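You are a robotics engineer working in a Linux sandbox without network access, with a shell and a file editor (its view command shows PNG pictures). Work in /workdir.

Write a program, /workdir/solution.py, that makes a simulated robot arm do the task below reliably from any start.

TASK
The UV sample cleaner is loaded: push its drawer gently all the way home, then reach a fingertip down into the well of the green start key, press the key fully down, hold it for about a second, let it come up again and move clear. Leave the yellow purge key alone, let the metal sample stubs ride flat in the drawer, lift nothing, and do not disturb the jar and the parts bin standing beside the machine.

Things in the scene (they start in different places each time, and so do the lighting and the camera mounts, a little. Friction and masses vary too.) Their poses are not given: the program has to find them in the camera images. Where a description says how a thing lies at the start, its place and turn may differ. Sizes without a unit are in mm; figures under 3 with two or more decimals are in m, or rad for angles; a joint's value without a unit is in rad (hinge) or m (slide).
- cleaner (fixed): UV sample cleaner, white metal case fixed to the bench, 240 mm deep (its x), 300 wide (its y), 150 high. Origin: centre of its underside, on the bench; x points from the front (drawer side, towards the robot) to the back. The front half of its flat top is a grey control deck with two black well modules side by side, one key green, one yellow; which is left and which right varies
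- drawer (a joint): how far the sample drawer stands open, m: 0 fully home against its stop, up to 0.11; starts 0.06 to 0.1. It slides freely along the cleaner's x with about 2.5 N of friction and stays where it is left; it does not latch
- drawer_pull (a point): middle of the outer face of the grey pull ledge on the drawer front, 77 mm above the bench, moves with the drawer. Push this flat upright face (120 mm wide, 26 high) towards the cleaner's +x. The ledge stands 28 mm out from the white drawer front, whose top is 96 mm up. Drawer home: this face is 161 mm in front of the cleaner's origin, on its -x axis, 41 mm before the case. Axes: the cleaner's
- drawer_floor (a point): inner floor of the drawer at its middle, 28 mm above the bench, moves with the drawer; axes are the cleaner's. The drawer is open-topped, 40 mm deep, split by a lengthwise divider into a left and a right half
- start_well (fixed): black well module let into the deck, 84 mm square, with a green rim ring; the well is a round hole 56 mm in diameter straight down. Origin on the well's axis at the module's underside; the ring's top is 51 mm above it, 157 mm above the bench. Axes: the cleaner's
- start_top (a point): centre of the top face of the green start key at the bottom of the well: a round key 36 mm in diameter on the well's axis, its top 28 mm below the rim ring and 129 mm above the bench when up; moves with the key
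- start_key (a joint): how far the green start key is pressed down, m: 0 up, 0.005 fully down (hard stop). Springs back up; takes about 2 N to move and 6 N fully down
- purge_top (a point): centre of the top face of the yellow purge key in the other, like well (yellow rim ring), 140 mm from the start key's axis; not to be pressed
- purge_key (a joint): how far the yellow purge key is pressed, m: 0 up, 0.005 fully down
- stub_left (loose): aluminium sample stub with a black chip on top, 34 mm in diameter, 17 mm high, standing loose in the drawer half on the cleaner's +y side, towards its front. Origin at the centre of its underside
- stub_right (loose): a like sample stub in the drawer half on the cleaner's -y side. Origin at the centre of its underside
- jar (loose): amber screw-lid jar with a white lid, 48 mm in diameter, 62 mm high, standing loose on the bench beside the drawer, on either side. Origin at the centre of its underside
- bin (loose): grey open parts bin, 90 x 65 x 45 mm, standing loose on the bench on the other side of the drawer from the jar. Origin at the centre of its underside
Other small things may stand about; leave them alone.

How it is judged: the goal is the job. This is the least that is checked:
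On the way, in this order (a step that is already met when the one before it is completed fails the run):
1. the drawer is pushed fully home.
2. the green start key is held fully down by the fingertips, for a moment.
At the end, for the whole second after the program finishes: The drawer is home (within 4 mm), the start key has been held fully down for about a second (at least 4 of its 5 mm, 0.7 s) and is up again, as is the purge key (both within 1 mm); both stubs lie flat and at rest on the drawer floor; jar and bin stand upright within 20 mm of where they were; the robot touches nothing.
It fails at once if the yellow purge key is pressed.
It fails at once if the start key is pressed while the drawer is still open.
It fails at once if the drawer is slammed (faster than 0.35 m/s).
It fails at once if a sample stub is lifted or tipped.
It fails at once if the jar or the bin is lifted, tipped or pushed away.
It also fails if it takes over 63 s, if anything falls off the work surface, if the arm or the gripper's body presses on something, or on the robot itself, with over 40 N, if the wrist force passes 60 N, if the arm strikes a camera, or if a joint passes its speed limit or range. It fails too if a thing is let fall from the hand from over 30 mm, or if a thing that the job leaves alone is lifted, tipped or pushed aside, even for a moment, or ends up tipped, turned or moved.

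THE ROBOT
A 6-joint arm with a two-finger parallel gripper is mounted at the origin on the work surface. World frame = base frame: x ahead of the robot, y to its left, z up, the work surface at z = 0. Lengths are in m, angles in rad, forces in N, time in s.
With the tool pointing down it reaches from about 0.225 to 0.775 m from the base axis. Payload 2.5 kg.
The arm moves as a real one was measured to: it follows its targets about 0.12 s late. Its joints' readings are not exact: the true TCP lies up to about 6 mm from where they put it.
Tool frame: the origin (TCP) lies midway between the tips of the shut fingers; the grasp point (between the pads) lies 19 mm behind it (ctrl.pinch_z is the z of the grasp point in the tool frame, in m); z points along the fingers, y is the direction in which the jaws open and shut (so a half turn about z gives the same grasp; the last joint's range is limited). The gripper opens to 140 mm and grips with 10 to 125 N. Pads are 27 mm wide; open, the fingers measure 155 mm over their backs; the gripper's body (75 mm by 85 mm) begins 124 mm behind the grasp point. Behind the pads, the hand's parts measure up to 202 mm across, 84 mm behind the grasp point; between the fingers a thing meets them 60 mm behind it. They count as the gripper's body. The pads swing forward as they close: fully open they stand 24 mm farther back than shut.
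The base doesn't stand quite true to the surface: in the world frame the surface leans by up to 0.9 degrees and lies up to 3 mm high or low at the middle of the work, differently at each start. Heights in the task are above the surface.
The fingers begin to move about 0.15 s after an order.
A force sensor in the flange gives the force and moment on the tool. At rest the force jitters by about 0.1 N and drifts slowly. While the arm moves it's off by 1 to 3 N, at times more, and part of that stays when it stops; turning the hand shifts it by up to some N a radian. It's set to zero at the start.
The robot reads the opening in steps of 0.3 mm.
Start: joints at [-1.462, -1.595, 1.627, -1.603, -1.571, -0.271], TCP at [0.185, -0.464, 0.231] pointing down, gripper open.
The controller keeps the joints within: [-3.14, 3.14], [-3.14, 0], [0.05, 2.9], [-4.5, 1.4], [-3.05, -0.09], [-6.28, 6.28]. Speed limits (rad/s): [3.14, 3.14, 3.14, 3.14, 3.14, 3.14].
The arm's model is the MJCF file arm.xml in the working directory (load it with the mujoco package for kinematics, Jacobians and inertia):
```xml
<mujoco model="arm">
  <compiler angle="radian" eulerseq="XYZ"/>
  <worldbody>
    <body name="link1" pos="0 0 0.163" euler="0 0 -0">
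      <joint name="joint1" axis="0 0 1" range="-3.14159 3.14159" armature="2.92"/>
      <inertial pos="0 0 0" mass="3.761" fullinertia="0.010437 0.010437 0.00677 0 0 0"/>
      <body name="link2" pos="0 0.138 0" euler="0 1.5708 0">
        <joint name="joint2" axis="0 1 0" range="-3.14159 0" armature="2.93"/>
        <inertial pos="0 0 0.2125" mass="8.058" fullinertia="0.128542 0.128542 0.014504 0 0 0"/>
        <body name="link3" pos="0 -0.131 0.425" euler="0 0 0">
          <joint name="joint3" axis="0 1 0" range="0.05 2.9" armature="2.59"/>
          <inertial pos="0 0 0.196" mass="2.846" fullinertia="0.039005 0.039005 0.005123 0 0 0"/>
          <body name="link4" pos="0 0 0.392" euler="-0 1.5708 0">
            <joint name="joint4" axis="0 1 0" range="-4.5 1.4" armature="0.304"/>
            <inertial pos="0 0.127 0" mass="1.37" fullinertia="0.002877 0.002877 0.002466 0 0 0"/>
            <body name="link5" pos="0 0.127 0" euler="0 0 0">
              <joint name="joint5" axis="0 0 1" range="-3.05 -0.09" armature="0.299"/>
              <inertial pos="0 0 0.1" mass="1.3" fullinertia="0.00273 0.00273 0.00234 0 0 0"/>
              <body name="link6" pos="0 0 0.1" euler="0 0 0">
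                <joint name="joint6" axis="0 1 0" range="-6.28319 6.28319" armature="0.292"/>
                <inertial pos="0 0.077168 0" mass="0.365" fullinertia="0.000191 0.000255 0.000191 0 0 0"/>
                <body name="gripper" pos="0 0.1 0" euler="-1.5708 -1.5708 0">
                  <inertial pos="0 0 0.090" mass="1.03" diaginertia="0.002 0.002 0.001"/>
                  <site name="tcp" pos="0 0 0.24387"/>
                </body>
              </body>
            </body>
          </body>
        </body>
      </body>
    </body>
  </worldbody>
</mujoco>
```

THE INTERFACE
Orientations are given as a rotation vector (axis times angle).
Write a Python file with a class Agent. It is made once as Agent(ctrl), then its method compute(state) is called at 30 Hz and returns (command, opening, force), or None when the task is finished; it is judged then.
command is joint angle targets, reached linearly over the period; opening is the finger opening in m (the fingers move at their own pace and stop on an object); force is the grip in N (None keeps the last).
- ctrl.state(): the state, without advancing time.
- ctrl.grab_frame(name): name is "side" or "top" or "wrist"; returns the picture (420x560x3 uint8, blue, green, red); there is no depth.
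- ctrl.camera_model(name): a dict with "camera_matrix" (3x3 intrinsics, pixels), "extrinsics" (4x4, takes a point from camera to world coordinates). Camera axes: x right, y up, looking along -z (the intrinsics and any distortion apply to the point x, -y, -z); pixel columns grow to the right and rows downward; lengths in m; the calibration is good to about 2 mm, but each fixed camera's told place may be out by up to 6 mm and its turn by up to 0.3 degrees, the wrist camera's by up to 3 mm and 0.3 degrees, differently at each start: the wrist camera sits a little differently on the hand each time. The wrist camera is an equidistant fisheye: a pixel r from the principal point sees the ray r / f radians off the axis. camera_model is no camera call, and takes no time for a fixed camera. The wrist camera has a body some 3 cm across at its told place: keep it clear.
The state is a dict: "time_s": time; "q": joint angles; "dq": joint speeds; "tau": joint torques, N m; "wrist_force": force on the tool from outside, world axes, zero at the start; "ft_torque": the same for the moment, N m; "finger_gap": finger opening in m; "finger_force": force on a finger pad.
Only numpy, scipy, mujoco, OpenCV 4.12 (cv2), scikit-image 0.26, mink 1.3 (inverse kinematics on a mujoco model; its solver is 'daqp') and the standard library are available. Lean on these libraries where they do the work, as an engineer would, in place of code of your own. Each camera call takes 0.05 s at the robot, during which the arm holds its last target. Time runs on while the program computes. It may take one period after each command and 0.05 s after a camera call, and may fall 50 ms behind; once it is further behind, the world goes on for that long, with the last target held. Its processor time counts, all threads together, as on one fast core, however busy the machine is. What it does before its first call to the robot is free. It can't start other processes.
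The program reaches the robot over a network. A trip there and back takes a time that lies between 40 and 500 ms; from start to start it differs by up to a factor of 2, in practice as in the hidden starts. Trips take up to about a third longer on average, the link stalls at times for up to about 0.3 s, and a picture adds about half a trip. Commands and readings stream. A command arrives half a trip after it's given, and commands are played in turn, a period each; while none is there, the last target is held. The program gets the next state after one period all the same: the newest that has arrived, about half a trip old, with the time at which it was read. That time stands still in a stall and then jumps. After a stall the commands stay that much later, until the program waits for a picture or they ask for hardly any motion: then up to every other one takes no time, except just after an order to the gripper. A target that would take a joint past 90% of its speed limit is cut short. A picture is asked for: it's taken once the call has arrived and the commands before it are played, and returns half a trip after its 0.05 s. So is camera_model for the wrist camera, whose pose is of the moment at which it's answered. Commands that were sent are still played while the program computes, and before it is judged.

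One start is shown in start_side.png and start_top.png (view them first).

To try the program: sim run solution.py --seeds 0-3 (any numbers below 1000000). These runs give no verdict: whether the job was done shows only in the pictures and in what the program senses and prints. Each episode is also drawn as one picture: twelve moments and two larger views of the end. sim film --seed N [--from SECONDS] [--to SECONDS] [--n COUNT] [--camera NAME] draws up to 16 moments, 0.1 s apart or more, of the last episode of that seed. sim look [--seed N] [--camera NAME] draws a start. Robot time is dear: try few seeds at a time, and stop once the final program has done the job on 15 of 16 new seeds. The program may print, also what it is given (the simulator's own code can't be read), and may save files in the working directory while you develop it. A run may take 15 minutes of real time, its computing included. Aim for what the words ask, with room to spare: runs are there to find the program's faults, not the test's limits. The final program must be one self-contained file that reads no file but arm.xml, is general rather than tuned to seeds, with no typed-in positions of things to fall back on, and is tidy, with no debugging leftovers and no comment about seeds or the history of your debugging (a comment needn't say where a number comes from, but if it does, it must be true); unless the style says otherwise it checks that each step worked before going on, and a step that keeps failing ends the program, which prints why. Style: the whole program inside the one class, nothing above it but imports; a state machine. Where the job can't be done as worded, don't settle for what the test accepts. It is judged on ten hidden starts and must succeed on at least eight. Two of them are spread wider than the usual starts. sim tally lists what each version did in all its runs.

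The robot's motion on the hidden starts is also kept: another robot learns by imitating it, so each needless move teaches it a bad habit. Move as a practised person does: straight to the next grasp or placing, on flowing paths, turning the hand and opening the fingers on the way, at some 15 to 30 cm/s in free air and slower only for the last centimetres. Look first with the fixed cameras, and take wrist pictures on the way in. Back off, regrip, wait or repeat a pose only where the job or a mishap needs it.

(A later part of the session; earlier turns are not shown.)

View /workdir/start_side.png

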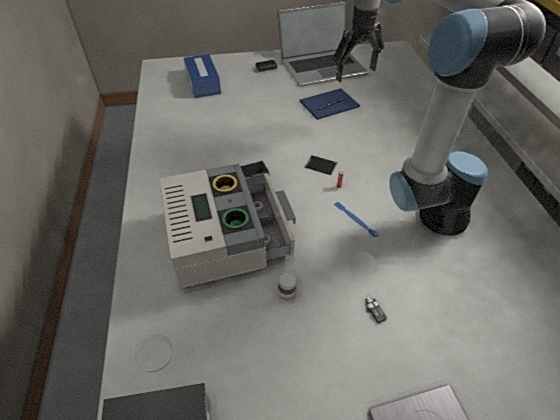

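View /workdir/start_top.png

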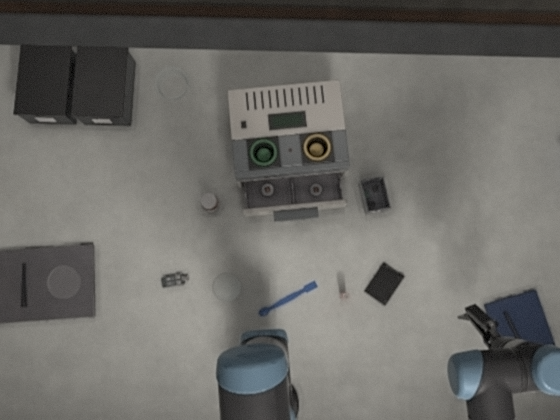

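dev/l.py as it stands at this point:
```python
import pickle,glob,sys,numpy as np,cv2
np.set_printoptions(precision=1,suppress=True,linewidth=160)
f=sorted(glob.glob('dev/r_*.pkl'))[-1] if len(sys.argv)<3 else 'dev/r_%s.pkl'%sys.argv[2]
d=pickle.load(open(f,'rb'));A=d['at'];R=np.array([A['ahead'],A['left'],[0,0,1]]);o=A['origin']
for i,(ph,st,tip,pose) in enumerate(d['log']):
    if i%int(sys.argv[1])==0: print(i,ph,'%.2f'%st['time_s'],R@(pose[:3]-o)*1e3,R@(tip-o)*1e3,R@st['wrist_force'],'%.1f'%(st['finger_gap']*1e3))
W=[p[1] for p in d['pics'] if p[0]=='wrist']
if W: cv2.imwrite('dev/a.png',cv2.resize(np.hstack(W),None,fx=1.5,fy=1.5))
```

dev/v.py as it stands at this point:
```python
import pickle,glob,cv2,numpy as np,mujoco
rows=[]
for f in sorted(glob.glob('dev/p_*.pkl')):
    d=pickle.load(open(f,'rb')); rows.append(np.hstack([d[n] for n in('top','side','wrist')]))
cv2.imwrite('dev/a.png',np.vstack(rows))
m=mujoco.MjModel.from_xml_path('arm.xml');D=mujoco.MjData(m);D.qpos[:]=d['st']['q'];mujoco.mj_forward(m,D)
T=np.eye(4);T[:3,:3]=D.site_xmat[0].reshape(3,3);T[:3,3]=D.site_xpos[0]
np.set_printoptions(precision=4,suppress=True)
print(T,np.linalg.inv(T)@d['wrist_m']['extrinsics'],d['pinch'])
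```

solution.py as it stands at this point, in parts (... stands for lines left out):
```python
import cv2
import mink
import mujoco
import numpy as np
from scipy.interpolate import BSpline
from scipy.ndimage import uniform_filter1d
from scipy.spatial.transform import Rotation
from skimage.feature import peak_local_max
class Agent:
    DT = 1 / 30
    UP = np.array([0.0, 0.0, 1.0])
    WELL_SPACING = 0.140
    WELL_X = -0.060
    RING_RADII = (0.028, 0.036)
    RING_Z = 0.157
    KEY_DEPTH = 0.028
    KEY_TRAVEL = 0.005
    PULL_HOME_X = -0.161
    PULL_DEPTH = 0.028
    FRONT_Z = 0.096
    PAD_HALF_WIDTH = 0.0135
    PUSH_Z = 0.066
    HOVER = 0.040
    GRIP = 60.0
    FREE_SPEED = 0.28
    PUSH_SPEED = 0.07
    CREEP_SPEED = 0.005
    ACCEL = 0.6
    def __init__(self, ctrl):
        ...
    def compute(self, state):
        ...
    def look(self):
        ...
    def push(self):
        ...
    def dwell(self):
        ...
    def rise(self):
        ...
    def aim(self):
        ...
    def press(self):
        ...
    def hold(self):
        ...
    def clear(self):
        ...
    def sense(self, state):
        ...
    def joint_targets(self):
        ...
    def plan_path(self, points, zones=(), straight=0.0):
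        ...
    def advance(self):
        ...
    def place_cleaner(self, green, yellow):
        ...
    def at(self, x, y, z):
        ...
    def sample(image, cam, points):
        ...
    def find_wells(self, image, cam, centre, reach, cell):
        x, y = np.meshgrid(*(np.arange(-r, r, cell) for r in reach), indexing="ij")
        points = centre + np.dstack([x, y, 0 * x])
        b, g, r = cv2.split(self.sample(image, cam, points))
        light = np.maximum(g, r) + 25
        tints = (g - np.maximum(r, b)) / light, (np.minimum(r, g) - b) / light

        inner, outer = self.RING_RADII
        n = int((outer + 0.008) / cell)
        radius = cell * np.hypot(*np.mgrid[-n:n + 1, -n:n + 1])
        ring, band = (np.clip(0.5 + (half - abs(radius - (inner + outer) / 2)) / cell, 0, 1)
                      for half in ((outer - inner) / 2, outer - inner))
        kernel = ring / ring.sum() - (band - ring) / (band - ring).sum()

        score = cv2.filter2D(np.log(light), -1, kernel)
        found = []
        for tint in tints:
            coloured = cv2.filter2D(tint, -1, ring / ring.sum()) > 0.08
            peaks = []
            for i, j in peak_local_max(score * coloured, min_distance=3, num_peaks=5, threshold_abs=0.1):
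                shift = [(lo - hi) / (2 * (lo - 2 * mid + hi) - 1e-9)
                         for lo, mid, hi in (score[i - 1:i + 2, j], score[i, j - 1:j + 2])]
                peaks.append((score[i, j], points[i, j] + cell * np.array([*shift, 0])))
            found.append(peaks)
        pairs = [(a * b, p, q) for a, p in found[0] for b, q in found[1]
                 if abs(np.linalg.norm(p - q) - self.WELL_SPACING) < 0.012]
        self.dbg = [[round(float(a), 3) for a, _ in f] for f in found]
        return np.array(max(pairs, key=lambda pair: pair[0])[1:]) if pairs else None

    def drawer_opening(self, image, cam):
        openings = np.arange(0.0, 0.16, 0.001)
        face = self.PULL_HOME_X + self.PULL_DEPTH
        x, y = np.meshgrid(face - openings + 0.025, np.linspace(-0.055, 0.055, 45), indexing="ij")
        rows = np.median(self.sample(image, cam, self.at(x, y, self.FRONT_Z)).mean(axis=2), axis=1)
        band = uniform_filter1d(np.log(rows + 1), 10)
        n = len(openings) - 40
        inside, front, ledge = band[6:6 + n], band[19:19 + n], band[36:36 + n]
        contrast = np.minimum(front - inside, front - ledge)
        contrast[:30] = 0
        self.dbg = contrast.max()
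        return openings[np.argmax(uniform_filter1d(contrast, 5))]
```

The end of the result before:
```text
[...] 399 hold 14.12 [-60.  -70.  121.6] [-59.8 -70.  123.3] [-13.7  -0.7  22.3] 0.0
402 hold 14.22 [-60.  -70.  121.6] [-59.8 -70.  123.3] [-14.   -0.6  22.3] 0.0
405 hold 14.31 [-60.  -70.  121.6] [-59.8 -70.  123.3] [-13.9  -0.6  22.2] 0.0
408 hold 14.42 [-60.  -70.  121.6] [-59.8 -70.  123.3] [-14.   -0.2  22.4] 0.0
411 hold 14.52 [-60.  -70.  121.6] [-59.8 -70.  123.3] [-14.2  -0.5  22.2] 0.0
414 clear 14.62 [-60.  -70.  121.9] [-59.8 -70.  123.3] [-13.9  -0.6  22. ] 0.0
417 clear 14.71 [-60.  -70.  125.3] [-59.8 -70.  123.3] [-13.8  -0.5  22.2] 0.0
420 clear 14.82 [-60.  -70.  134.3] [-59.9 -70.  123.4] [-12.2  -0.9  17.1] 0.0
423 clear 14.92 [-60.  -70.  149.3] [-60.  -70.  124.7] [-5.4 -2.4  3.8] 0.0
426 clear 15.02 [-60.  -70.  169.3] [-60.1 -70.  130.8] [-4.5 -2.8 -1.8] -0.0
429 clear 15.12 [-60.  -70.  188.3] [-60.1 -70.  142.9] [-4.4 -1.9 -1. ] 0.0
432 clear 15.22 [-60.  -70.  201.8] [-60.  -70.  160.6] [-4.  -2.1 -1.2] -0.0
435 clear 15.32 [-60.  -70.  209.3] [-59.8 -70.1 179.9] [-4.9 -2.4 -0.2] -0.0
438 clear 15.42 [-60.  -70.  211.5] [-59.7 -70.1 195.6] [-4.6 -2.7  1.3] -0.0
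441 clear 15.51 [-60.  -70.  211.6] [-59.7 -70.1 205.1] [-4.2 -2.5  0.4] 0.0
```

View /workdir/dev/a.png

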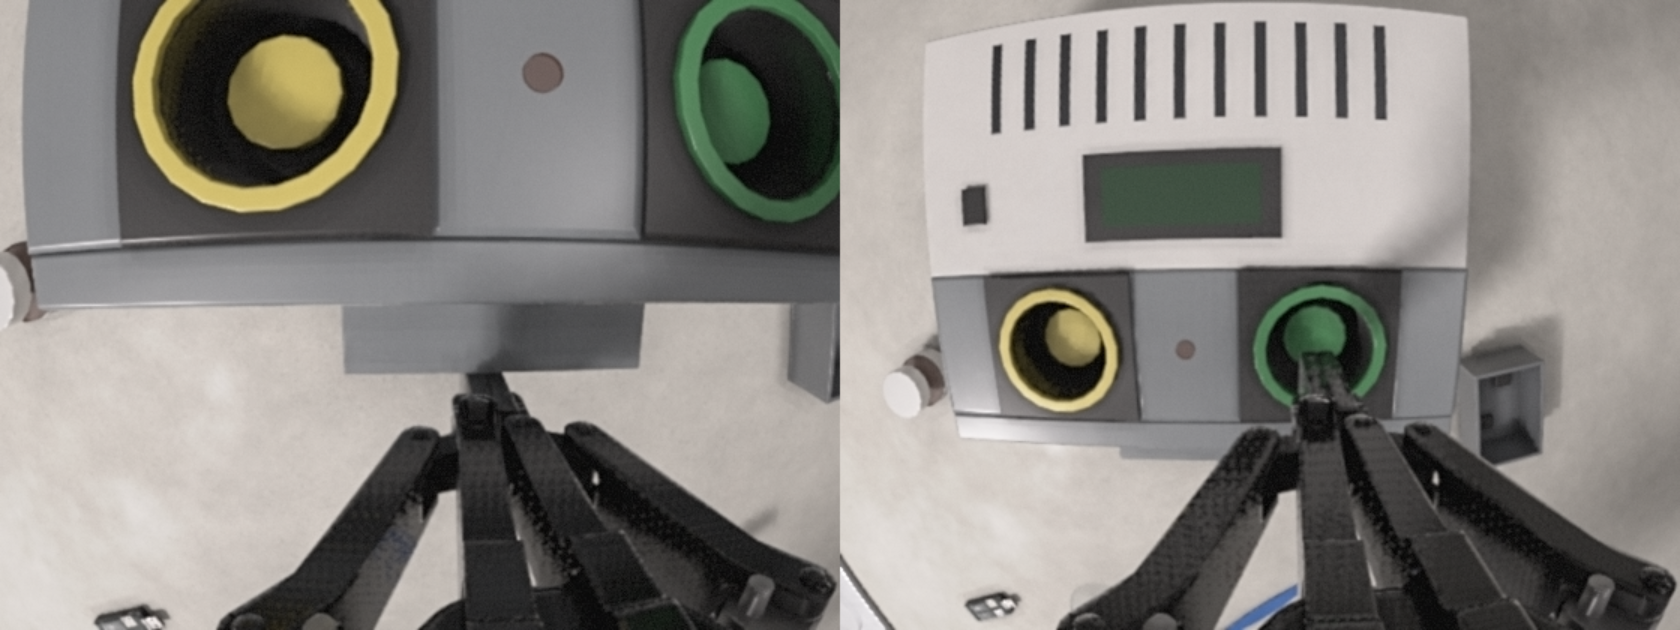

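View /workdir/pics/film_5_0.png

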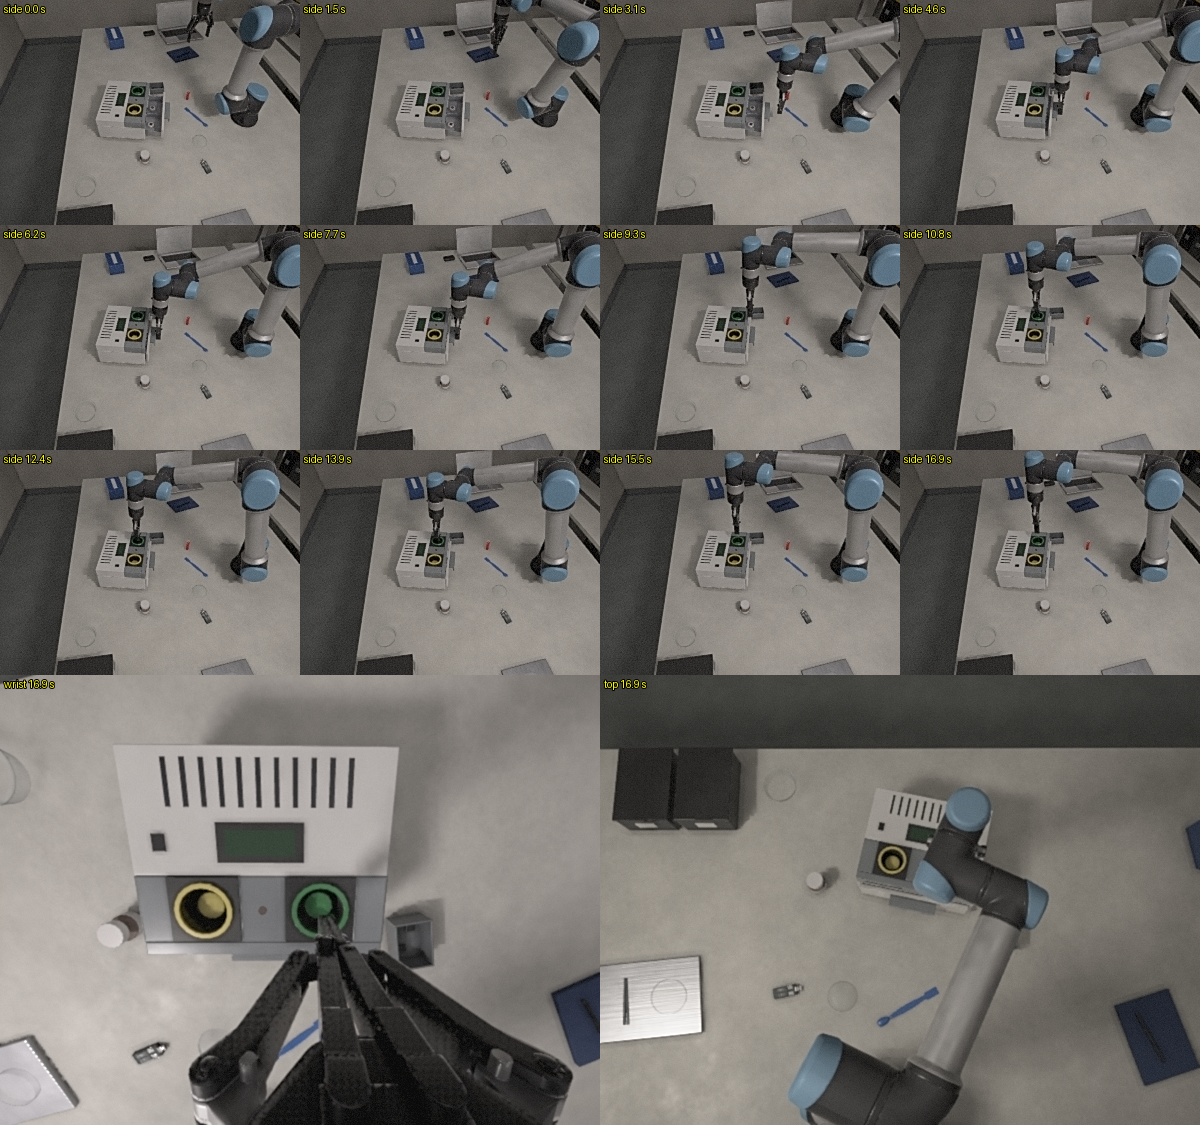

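```bash
cd /workdir; mkdir -p dev/looks; for s in $(seq 10 33); do f=$(sim look --seed $s --camera top | awk '{print $2}'); mv $f dev/looks/top_$s.png; done
python - <<'E'
import cv2,numpy as np
I=[cv2.imread(f'dev/looks/top_{s}.png') for s in range(10,34)];print(I[0].shape)
I=[i[30:350,90:490] for i in I]
cv2.imwrite('dev/a.png',np.vstack([np.hstack(I[k:k+4]) for k in range(0,24,4)]))
E
python dev/l.py 1 | sed -n 90,104p >dev/o.txt; cat dev/o.txt;python - <<'E'
import cv2,numpy as np
I=[cv2.imread(f'/workdir/dev/looks/top_{s}.png')[30:350,90:490] for s in range(10,34)]
cv2.imwrite('/workdir/dev/b.png',np.vstack([np.hstack(I[k:k+4]) for k in range(0,24,4)]))
E
```

View /workdir/dev/b.png

```text
(420, 560, 3)
89 push 3.41 [-245.7    7.8   60.4] [-267.8    8.    60.7] [-4.9 -2.6 -0.1] 0.0
90 push 3.45 [-243.4    7.8   60.4] [-263.9    8.    60.6] [-4.5 -2.2  0.5] 0.0
91 push 3.48 [-241.1    7.8   60.4] [-261.2    7.9   60.5] [-4.5 -1.6 -0.2] 0.0
92 push 3.52 [-238.7    7.7   60.4] [-257.9    7.9   60.5] [-4.  -1.9 -0.7] 0.0
93 push 3.55 [-236.4    7.7   60.4] [-256.1    7.9   60.4] [-4.2 -2.5 -0.6] 0.0
94 push 3.58 [-234.1    7.7   60.4] [-254.4    7.9   60.4] [-6.1 -1.9  0.9] -0.0
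95 push 3.62 [-231.7    7.7   60.4] [-251.5    7.9   60.4] [-7.5 -2.7  1.2] -0.0
96 push 3.64 [-229.4    7.7   60.4] [-249.7    7.8   60.4] [-7.5 -2.6  1. ] -0.0
97 push 3.68 [-227.1    7.6   60.4] [-246.8    7.8   60.4] [-7.4 -2.1  2.1] -0.0
98 push 3.73 [-224.7    7.6   60.4] [-243.8    7.8   60.4] [-7.9 -2.5  1.8] -0.0
99 push 3.75 [-222.4    7.6   60.4] [-242.1    7.8   60.4] [-7.5 -2.1  1.4] -0.0
100 push 3.78 [-220.1    7.6   60.4] [-239.8    7.8   60.4] [-7.2 -2.7  2.4] -0.0
101 push 3.82 [-217.7    7.5   60.4] [-237.4    7.7   60.4] [-6.5 -2.1  2.1] -0.0
102 push 3.85 [-215.4    7.5   60.4] [-235.1    7.7   60.4] [-7.2 -2.4  2.4] -0.0
103 push 3.88 [-213.1    7.5   60.4] [-232.7    7.7   60.4] [-6.9 -2.3  2. ] -0.0
```

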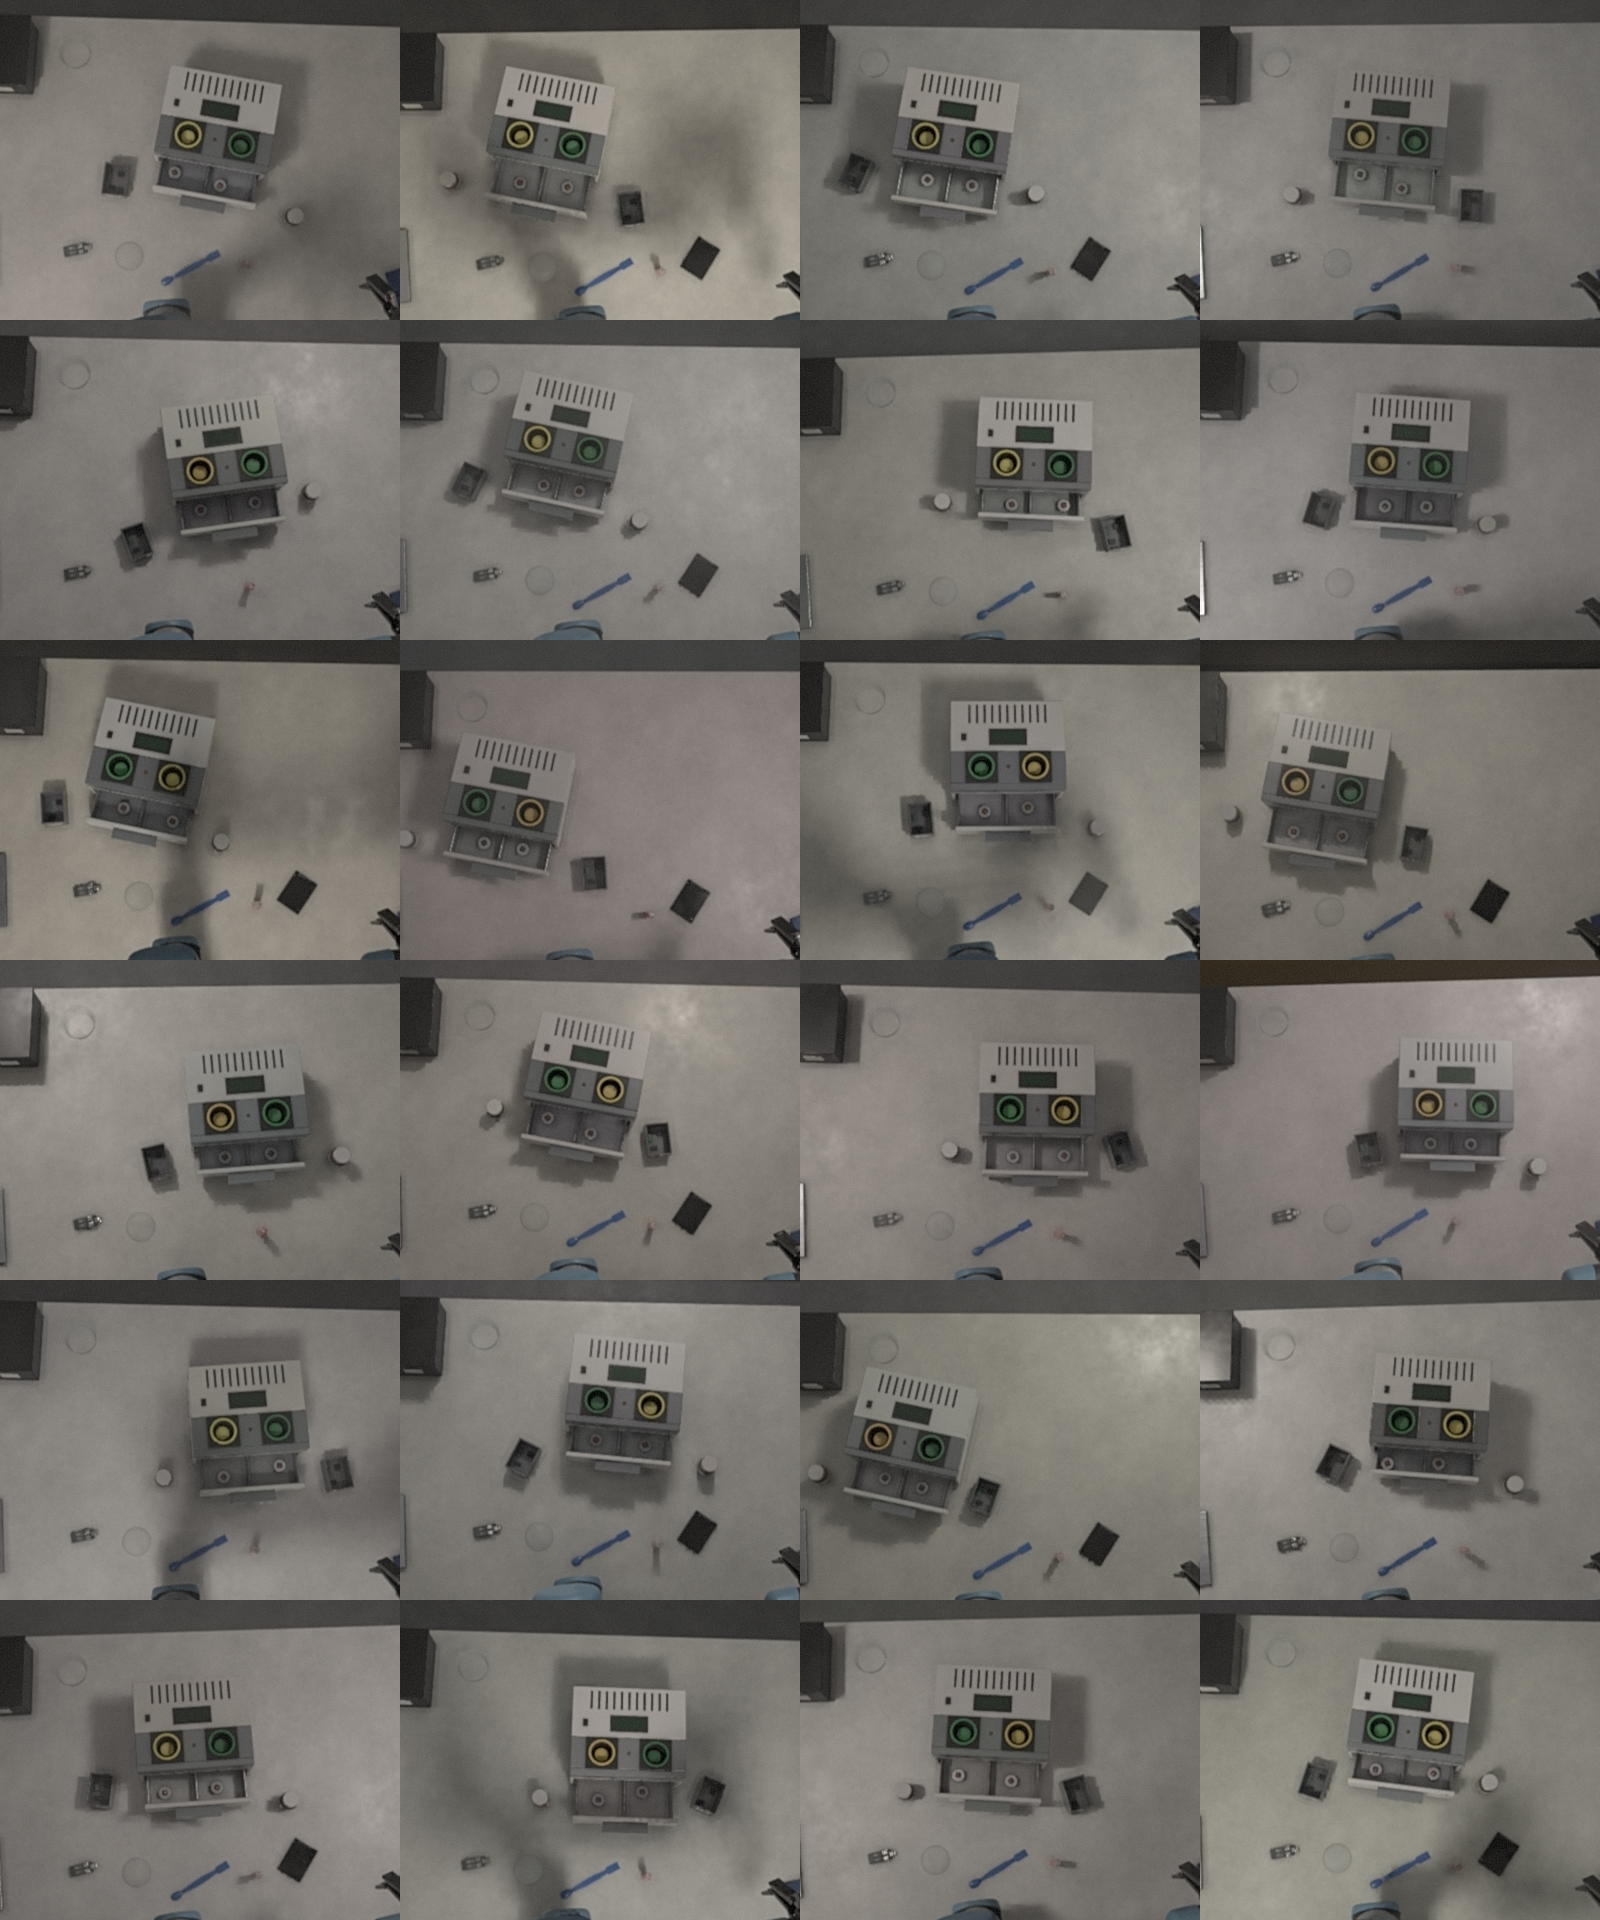

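```bash
cd /workdir; cat > solution.py <<'E'
from collections import deque

import cv2
import mink
import mujoco
import numpy as np
from scipy.interpolate import BSpline
from scipy.ndimage import uniform_filter1d
from scipy.spatial.transform import Rotation
from skimage.feature import peak_local_max


class Agent:
    """Push the cleaner's drawer home, then press its green start key.

    Both are done with the shut fingers pointing down. The states are methods:
    each runs once a period and returns the next state, or None at the end.

        look -> push -> rise -> aim -> press -> hold -> withdraw -> done

    aim leads back to push if the drawer stopped short of home, and a press
    that goes wrong leads back to aim through rise. Lengths are in m.
    """

    DT = 1 / 30
    UP = np.array([0.0, 0.0, 1.0])
    TRIES = 3
    TIME_LIMIT = 58.0

    # The cleaner, in its own frame.
    WELL_X = -0.060
    WELL_SPACING = 0.140
    RING_RADII = (0.028, 0.036)
    RING_Z = 0.157
    KEY_TOP_Z = 0.129
    KEY_TRAVEL = 0.005
    PULL_HOME_X = -0.161
    PULL_DEPTH = 0.028
    FRONT_Z = 0.096
    DRAWER_TRAVEL = 0.11

    # The fingertips, in the cleaner's frame.
    TIP_HOME_X = PULL_HOME_X - 0.027 / 2    # the pads' edge on the ledge, drawer home
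    PUSH_Z = 0.073
    HOVER_Z = RING_Z + 0.040

    # How far a hard stop may be from where the pictures put it.
    DOUBT_TWO_VIEWS = 0.011
    DOUBT_ONE_VIEW = 0.018
    DOUBT_WRIST = 0.006
    HOME_TOLERANCE = 0.007

    FREE_SPEED = 0.28
    CONTACT_SPEED = 0.075
    CREEP_SPEED = 0.0055
    ACCELERATION = 0.6

    # Against a hard stop the force grows by some 14 N for each mm that the
    # target is ahead of the tip, so limiting that lead limits the force.
    MAX_LEAD = 0.0017
    HOLD_LEAD = 0.0011

    GRIP = 60.0
    BUMP_FORCE = 15.0
    HOME_FORCE = 5.0        # on top of the drawer's friction
    KEY_DOWN_FORCE = 9.0    # the key's spring gives about 6 N at most
    HOLD_TIME = 0.8         # as sensed; the way back to the arm adds to it

    def __init__(self, ctrl):
        self.ctrl = ctrl
        model = mujoco.MjModel.from_xml_path("arm.xml")
        self.measured = mink.Configuration(model)
        self.commanded = mink.Configuration(model)
        self.task = mink.FrameTask("tcp", "site", position_cost=1.0, orientation_cost=0.5)
        self.limits = [mink.ConfigurationLimit(model)]

        self.phase = self.look
        self.pose = None                        # commanded x, y, z, yaw of the tip
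        self.plan = deque()                     # the poses to come, one a period
        self.time = -1.0
        self.recent_forces = deque(maxlen=12)
        self.failures = {}
        self.drawer_stop = None                 # where the tip felt the drawer stop

    def compute(self, state):
        self.sense(state)
        if self.pose is None:
            self.commanded.update(state["q"])
            self.pose = np.append(self.tip, np.arctan2(self.hand[1, 0], self.hand[0, 0]))
        if self.time > self.TIME_LIMIT:
            print(f"Stopped: out of time in state '{self.phase.__name__}'.")
            return None
        self.phase = self.phase()
        if self.phase is None:
            return None
        return self.joint_targets(), 0.0, self.GRIP

    # ------------------------------------------------------------------ states

    def look(self):
        """Find the cleaner and its drawer with the fixed cameras."""
        top, side = ((self.ctrl.grab_frame(name), self.ctrl.camera_model(name)) for name in ("top", "side"))
        wells, side_wells = (self.find_wells(*view, centre=[0.6, 0.0, self.RING_Z], reach=(0.35, 0.6), cell=0.0025)
                             for view in (top, side))
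        if wells is None:
            return self.look if self.may_retry("the top camera does not see the two wells") else None
        self.place_cleaner(*wells)
        opening = self.drawer_opening(*top)
        if opening is None:
            return self.look if self.may_retry("the top camera does not see the drawer") else None

        doubt = self.DOUBT_ONE_VIEW
        if side_wells is not None and np.abs(side_wells - wells).max() < 0.03:
            self.place_cleaner(*(wells + side_wells) / 2)
            doubt = self.DOUBT_TWO_VIEWS
        self.wrist_camera = self.ctrl.camera_model("wrist")
        self.wrist_mount = np.linalg.inv(self.hand) @ self.wrist_camera["extrinsics"]
        return self.start_push(opening, doubt)

    def push(self):
        """Sweep down to the ledge and push until the drawer meets its stop."""
        outcome = self.feel_ahead(self.HOME_FORCE)
        if outcome == "moving":
            return self.push
        self.drawer_stop = None if outcome == "missed" else self.tip
        self.ease_off()
        here, hover = self.pose[:3], self.over_key(self.HOVER_Z)
        back = here - 0.015 * self.ahead
        self.plan_path([here, back + 0.01 * self.UP, np.append(back[:2], hover[2] + 0.015),
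                        hover + 0.01 * self.UP - 0.02 * self.ahead, hover])
        return self.rise

    def rise(self):
        """Go to the point above the start key's well."""
        return self.rise if self.advance() else self.aim

    def aim(self):
        """Place the wells exactly with the wrist camera and check that the drawer is home."""
        image = self.ctrl.grab_frame("wrist")
        self.sense(self.ctrl.state())
        camera = dict(self.wrist_camera, extrinsics=self.hand @ self.wrist_mount, fisheye=True)
        wells = self.find_wells(image, camera, centre=self.at(self.WELL_X, 0.0, self.RING_Z),
                                reach=(0.10, 0.15), cell=0.001)
        if wells is None or np.linalg.norm(self.tip - self.pose[:3]) > 0.003:
            return self.aim if self.may_retry("no steady wrist picture of the two wells") else None
        # The wells' known spacing tells how far from the camera they are.
        eye = camera["extrinsics"][:3, 3]
        self.place_cleaner(*(eye + (wells - eye) * self.WELL_SPACING / np.linalg.norm(wells[0] - wells[1])))

        opening = self.DRAWER_TRAVEL
        if self.drawer_stop is not None:
            opening = min(opening, self.TIP_HOME_X - (self.drawer_stop - self.origin) @ self.ahead)
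        if opening < self.HOME_TOLERANCE:
            return self.start_press()
        if self.may_retry("the drawer is not home"):
            return self.start_push(opening, self.DOUBT_TWO_VIEWS)
        return None

    def press(self):
        """Reach into the well and press until the key meets its stop."""
        outcome = self.feel_ahead(self.KEY_DOWN_FORCE)
        if outcome == "moving":
            return self.press
        if outcome != "stop":
            return self.abandon_press("the fingers did not meet the key's stop at its depth")
        self.ease_off()
        self.held_since = self.time
        return self.hold

    def hold(self):
        """Keep the key on its stop, then lift out of the well and draw back."""
        if self.resistance() < self.KEY_DOWN_FORCE - 1.0:
            return self.press
        if self.time - self.held_since < self.HOLD_TIME:
            return self.hold
        here, hover = self.pose[:3], self.over_key(self.HOVER_Z)
        self.plan_path([here, here + 0.03 * self.UP, hover - 0.01 * self.UP, hover + 0.02 * self.UP,
                        hover + 0.04 * self.UP - 0.04 * self.ahead])
        return self.withdraw

    def withdraw(self):
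        """Finish once the hand has arrived and carries no load."""
        if self.advance() or np.linalg.norm(self.tip - self.pose[:3]) > 0.005:
            return self.withdraw
        if np.linalg.norm(self.force - self.rest_force) > self.KEY_DOWN_FORCE:
            print("Stopped: the hand still feels a force after leaving the well.")
        else:
            print("Done: the drawer is home and the start key was pressed and released.")
        return None

    def retreat(self):
        """Leave the well after a press that kept failing, then end."""
        return self.retreat if self.advance() else None

    # ------------------------------------------------------------- transitions

    def start_push(self, opening, doubt):
        x, z = self.TIP_HOME_X - opening, self.PUSH_Z
        here, over = self.pose[:3], self.at(x - 0.05, 0.0, z + 0.09)
        lead_in = [here, (here + over) / 2 + 0.03 * self.UP, over,
                   self.at(x - 0.045, 0.0, z), self.at(x - 0.02, 0.0, z), self.at(x, 0.0, z)]
        self.plan_to_stop(lead_in, self.at(self.TIP_HOME_X, 0.0, z), self.ahead, doubt, run_in=opening + 0.01)
        return self.push

    def start_press(self):
        lead_in = [self.pose[:3]] + [self.over_key(self.RING_Z + height) for height in (0.025, 0.01, -0.01)]
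        bottom = self.KEY_TOP_Z - self.KEY_TRAVEL
        self.plan_to_stop(lead_in, self.over_key(bottom), -self.UP, self.DOUBT_WRIST,
                          run_in=self.RING_Z - bottom, give=self.KEY_TRAVEL)
        return self.press

    def abandon_press(self, reason):
        self.plan_path([self.pose[:3], self.over_key(self.HOVER_Z)])
        return self.rise if self.may_retry(reason) else self.retreat

    def may_retry(self, reason):
        self.failures[reason] = self.failures.get(reason, 0) + 1
        again = self.failures[reason] < self.TRIES
        print(f"{'Trying again' if again else 'Stopped'}: {reason}.")
        return again

    # ---------------------------------------------------------- motion and touch

    def sense(self, state):
        self.measured.update(state["q"])
        self.hand = self.measured.get_transform_frame_to_world("tcp", "site").as_matrix()
        self.tip = self.hand[:3, 3]
        self.force = np.array(state["wrist_force"])
        if state["time_s"] > self.time:
            self.recent_forces.append(self.force)
        self.time = state["time_s"]

    def joint_targets(self):
        turn = mink.SO3.from_matrix(Rotation.from_euler("xz", [np.pi, self.pose[3]]).as_matrix())
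        self.task.set_target(mink.SE3.from_rotation_and_translation(turn, self.pose[:3]))
        for _ in range(2):
            speed = mink.solve_ik(self.commanded, [self.task], self.DT, "daqp", damping=1e-6, limits=self.limits)
            self.commanded.integrate_inplace(speed, self.DT)
        return self.commanded.q

    def plan_path(self, points, slow_zones=()):
        """Time a spline with these control points, turning the hand square to the cleaner on the way.

        slow_zones holds (length, speed) pairs: speed limits for the path's last lengths.
        """
        degree = min(3, len(points) - 1)
        knots = np.r_[[0] * degree, np.linspace(0, 1, len(points) - degree + 1), [1] * degree]
        curve = BSpline(knots, np.array(points), degree)
        u = np.linspace(0, 1, 800)
        steps = np.linalg.norm(np.diff(curve(u), axis=0), axis=1)
        s = np.r_[0, np.cumsum(steps)]
        tangent = curve(u, 1)
        bend = np.linalg.norm(np.cross(tangent, curve(u, 2)), axis=1) / (np.linalg.norm(tangent, axis=1) ** 3 + 1e-12)

        v = np.minimum(self.FREE_SPEED, np.sqrt(self.ACCELERATION / (bend + 1e-6)))
        for length, speed in slow_zones:
            v = np.minimum(v, speed + np.maximum(s[-1] - length - s, 0) / 0.2)
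        v[[0, -1]] = 0
        gain = 2 * self.ACCELERATION * s
        speeding_up = np.minimum.accumulate(v**2 - gain) + gain
        slowing_down = np.minimum.accumulate((v**2 + gain)[::-1])[::-1] - gain
        v = np.sqrt(np.minimum(speeding_up, slowing_down).clip(0))
        t = np.r_[0, np.cumsum(2 * steps / (v[1:] + v[:-1] + 1e-9))]

        along = np.interp(np.arange(-self.DT, t[-1] + 3 * self.DT, self.DT), t, s)
        along = uniform_filter1d(along, 5, mode="nearest")
        share = np.clip(along / (0.75 * s[-1]), 0, 1)
        yaw = self.pose[3] + (self.yaw - self.pose[3]) * share**2 * (3 - 2 * share)
        self.plan = deque(np.column_stack([curve(np.interp(along, s, u)), yaw]))

    def plan_to_stop(self, lead_in, stop, direction, doubt, run_in, give=0.0):
        """Plan a move that creeps through the stretch where a hard stop is expected.

        run_in is how far before the stop the gentle part begins; give is the travel of a spring before it.
        """
        overrun = doubt + 0.008
        self.plan_path(lead_in + [stop + overrun * direction],
                       [(overrun + run_in, self.CONTACT_SPEED), (overrun + doubt, self.CREEP_SPEED)])
        self.direction = direction
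        self.earliest_stop = stop @ direction - doubt
        self.earliest_touch = self.earliest_stop - give - 0.004
        self.rest_force = self.force

    def advance(self):
        """Step to the plan's next pose; False if there is none left."""
        if not self.plan:
            return False
        self.pose = self.plan.popleft()
        return True

    def feel_ahead(self, stop_force):
        """One period of a move to a hard stop: 'moving', 'stop', 'bump' (too early) or 'missed'."""
        reached = self.tip @ self.direction
        if reached < self.earliest_touch:
            self.rest_force = np.median(self.recent_forces, axis=0)
            if np.linalg.norm(self.force - self.rest_force) > self.BUMP_FORCE:
                return "bump"
        elif self.resistance() > stop_force:
            return "stop"
        if not self.plan:
            return "missed"
        if self.plan[0][:3] @ self.direction < max(reached, self.earliest_stop) + self.MAX_LEAD:
            self.advance()
        return "moving"

    def resistance(self):
        return (self.rest_force - self.force) @ self.direction

    def ease_off(self):
        """Take back the lead that built up while the touch was on its way over the link."""
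        excess = (self.pose[:3] - self.tip) @ self.direction - self.HOLD_LEAD
        self.pose = self.pose - np.append(np.clip(excess, 0.0, self.MAX_LEAD) * self.direction, 0.0)

    # ------------------------------------------------------------------ vision

    def place_cleaner(self, green, yellow):
        """Set the cleaner's frame from its rings' centres; its front faces the robot."""
        middle = (green + yellow) / 2
        ahead = np.cross(green - yellow, self.UP)
        self.ahead = ahead / np.linalg.norm(ahead) * np.sign(ahead @ middle)
        self.left = np.cross(self.UP, self.ahead)
        self.yaw = np.arctan2(self.ahead[1], self.ahead[0])
        self.origin = middle - self.WELL_X * self.ahead - self.RING_Z * self.UP
        self.key_y = (green - middle) @ self.left

    def at(self, x, y, z):
        """World position of a point, or a level grid of points, in the cleaner's frame."""
        return self.origin + np.multiply.outer(x, self.ahead) + np.multiply.outer(y, self.left) + z * self.UP

    def over_key(self, z):
        return self.at(self.WELL_X, self.key_y, z)

    @staticmethod
    def sample(image, camera, points):
        """The colours that a picture shows at a grid of world points."""
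        pose, matrix = camera["extrinsics"], camera["camera_matrix"]
        rays = (points - pose[:3, 3]) @ pose[:3, :3] * [1, -1, -1]
        xy = rays[..., :2] / rays[..., 2:]
        if camera.get("fisheye"):
            r = np.linalg.norm(xy, axis=-1, keepdims=True) + 1e-9
            xy = xy * np.arctan(r) / r
        pixels = (xy * matrix.diagonal()[:2] + matrix[:2, 2]).astype(np.float32)
        return cv2.remap(image, pixels, None, cv2.INTER_LINEAR).astype(np.float32)

    def find_wells(self, image, camera, centre, reach, cell):
        """Centres of the green and the yellow ring on the level plane through centre, or None.

        The pictures' colour is blurred, so brightness places a ring and colour only names it.
        """
        x, y = np.meshgrid(*(np.arange(-r, r, cell) for r in reach), indexing="ij")
        points = centre + np.dstack([x, y, np.zeros_like(x)])
        blue, green, red = cv2.split(self.sample(image, camera, points))
        light = np.maximum(green, red) + 25

        inner, outer = self.RING_RADII
        width = outer - inner
        n = int((outer + width) / cell)
        off_ring = abs(cell * np.hypot(*np.mgrid[-n:n + 1, -n:n + 1]) - (inner + outer) / 2)
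        ring, band = (np.clip(0.5 + (half - off_ring) / cell, 0, 1) for half in (width / 2, width))
        flanks = band - ring
        score = cv2.filter2D(np.log(light), -1, ring / ring.sum() - flanks / flanks.sum())

        def rings(tint):
            coloured = cv2.filter2D(tint / light, -1, ring / ring.sum()) > 0.06
            for i, j in peak_local_max(score * coloured, min_distance=3, num_peaks=8, threshold_abs=0.12):
                shift = [(low - high) / (2 * (low - 2 * peak + high) - 1e-9)
                         for low, peak, high in (score[i - 1:i + 2, j], score[i, j - 1:j + 2])]
                yield score[i, j], points[i, j] + cell * np.clip([*shift, 0], -1, 1)

        greens = list(rings(green - np.maximum(red, blue)))
        yellows = list(rings(np.minimum(red, green) - blue - np.maximum(green - red, 0)))
        pairs = [(a * b, p, q) for a, p in greens for b, q in yellows
                 if abs(np.linalg.norm(p - q) - self.WELL_SPACING) < 0.012]
        return np.array(max(pairs, key=lambda pair: pair[0])[1:]) if pairs else None

    def drawer_opening(self, image, camera):
        """How far the drawer is open, or None: its white front lies between the darker tray and ledge."""
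        openings = np.arange(0.03, self.DRAWER_TRAVEL + 0.01, 0.001)
        face = self.PULL_HOME_X + self.PULL_DEPTH - openings

        def brightness(behind_face):
            x, y = np.meshgrid(face + behind_face, np.linspace(-0.055, 0.055, 45), indexing="ij")
            grey = self.sample(image, camera, self.at(x, y, self.FRONT_Z)).mean(axis=2)
            return uniform_filter1d(np.log(np.median(grey, axis=1) + 1), 10)

        tray, front, ledge = (brightness(offset) for offset in (0.019, 0.006, -0.011))
        contrast = uniform_filter1d(front - np.maximum(tray, ledge), 5)
        return openings[contrast.argmax()] if contrast.max() > 0.04 else None
E
cat > dev/t3.py <<'E'
import sys;sys.path.insert(0,'.')
import pickle,glob,numpy as np,cv2
src=open('solution.py').read().replace("        return openings[","        self.c=contrast.max()\n        return openings[").replace("        pairs = [(a","        self.d=[[round(float(a),2) for a,_ in f] for f in (greens,yellows)]\n        pairs = [(a").replace("                yield score","                print('tint %.2f'%cv2.filter2D(tint / light, -1, ring / ring.sum())[i,j],end=' ')\n                yield score")
exec(src);a=Agent(None)
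d=pickle.load(open(sorted(glob.glob('dev/p_*.pkl'))[1],'rb'));cam=d['top_m'];T=[]
for f in sorted(glob.glob('dev/looks/top*')):
    im=cv2.imread(f);p=a.find_wells(im,cam,[.6,0,.157],(.35,.6),.0025);a.place_cleaner(*p);o=a.drawer_opening(im,cam)
    print(f[-6:-4],a.d,a.origin.round(3)[:2],round(a.yaw,2),o and round(o,3),round(float(a.c),2))
    x,y=np.meshgrid(np.arange(0,-.3,-.001),np.arange(.13,-.13,-.001),indexing='ij')
    t=np.clip(a.sample(im,cam,a.at(x,y,.096))*1.4,0,255).astype('u1');r=int((.161+(o or 0))*1000);cv2.line(t,(40,r),(100,r),(0,0,255));T.append(t)
cv2.imwrite('dev/a.png',np.vstack([np.hstack(T[k:k+6]) for k in range(0,24,6)]))
E
python dev/t3.py
```

View /workdir/dev/a.png

```text
tint 0.13 tint 0.20 10 [[0.3], [0.47]] [ 0.691 -0.096] -0.17 0.075 0.47
tint 0.15 tint 0.21 tint 0.07 11 [[0.34], [0.51, 0.12]] [0.687 0.081] -0.18 0.095 0.51
tint 0.16 tint 0.20 12 [[0.4], [0.52]] [0.687 0.067] -0.13 0.095 0.28
tint 0.13 tint 0.17 13 [[0.28], [0.43]] [ 0.694 -0.022] -0.08 0.095 0.22
tint 0.14 tint 0.17 14 [[0.35], [0.5]] [ 0.671 -0.109] 0.16 0.077 0.48
tint 0.11 tint 0.18 15 [[0.22], [0.41]] [0.728 0.035] -0.2 0.075 0.33
tint 0.14 tint 0.20 16 [[0.31], [0.51]] [ 0.68  -0.137] -0.03 0.061 0.43
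tint 0.14 tint 0.17 17 [[0.3], [0.43]] [ 0.682 -0.074] -0.06 0.09 0.39
tint 0.17 tint 0.19 18 [[0.37], [0.47]] [0.708 0.082] -0.19 0.077 0.5
tint 0.11 tint 0.15 19 [[0.25], [0.43]] [0.612 0.188] -0.18 0.07 0.33
tint 0.15 tint 0.19 20 [[0.37], [0.48]] [ 0.727 -0.068] 0.02 0.087 0.52
tint 0.09 tint 0.13 21 [[0.24], [0.36]] [0.668 0.142] -0.15 0.098 0.21
tint 0.16 tint 0.19 22 [[0.37], [0.51]] [ 0.652 -0.167] 0.1 0.063 0.42
tint 0.13 tint 0.18 23 [[0.34], [0.49]] [ 0.729 -0.016] -0.18 0.085 0.47
tint 0.16 tint 0.19 24 [[0.37], [0.49]] [ 0.666 -0.146] -0.01 0.089 0.35
tint 0.10 tint 0.15 25 [[0.25], [0.39]] [ 0.68  -0.193] -0.01 0.062 0.32
tint 0.13 tint 0.20 26 [[0.26], [0.45]] [ 0.667 -0.173] 0.09 0.08 0.47
tint 0.12 tint 0.19 27 [[0.32], [0.46]] [ 0.736 -0.116] -0.08 0.069 0.52
tint 0.13 tint 0.15 28 [[0.32], [0.43]] [0.625 0.184] -0.2 0.077 0.47
tint 0.15 tint 0.20 29 [[0.37], [0.53]] [ 0.684 -0.127] -0.06 0.061 0.58
tint 0.12 tint 0.18 30 [[0.28], [0.49]] [ 0.676 -0.028] 0.09 0.076 0.22
tint 0.13 tint 0.18 31 [[0.29], [0.48]] [ 0.655 -0.124] -0.02 0.098 0.46
tint 0.16 tint 0.20 32 [[0.37], [0.51]] [ 0.708 -0.027] -0.04 0.094 0.38
tint 0.17 tint 0.21 33 [[0.41], [0.52]] [ 0.712 -0.076] -0.11 0.07 0.41
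```

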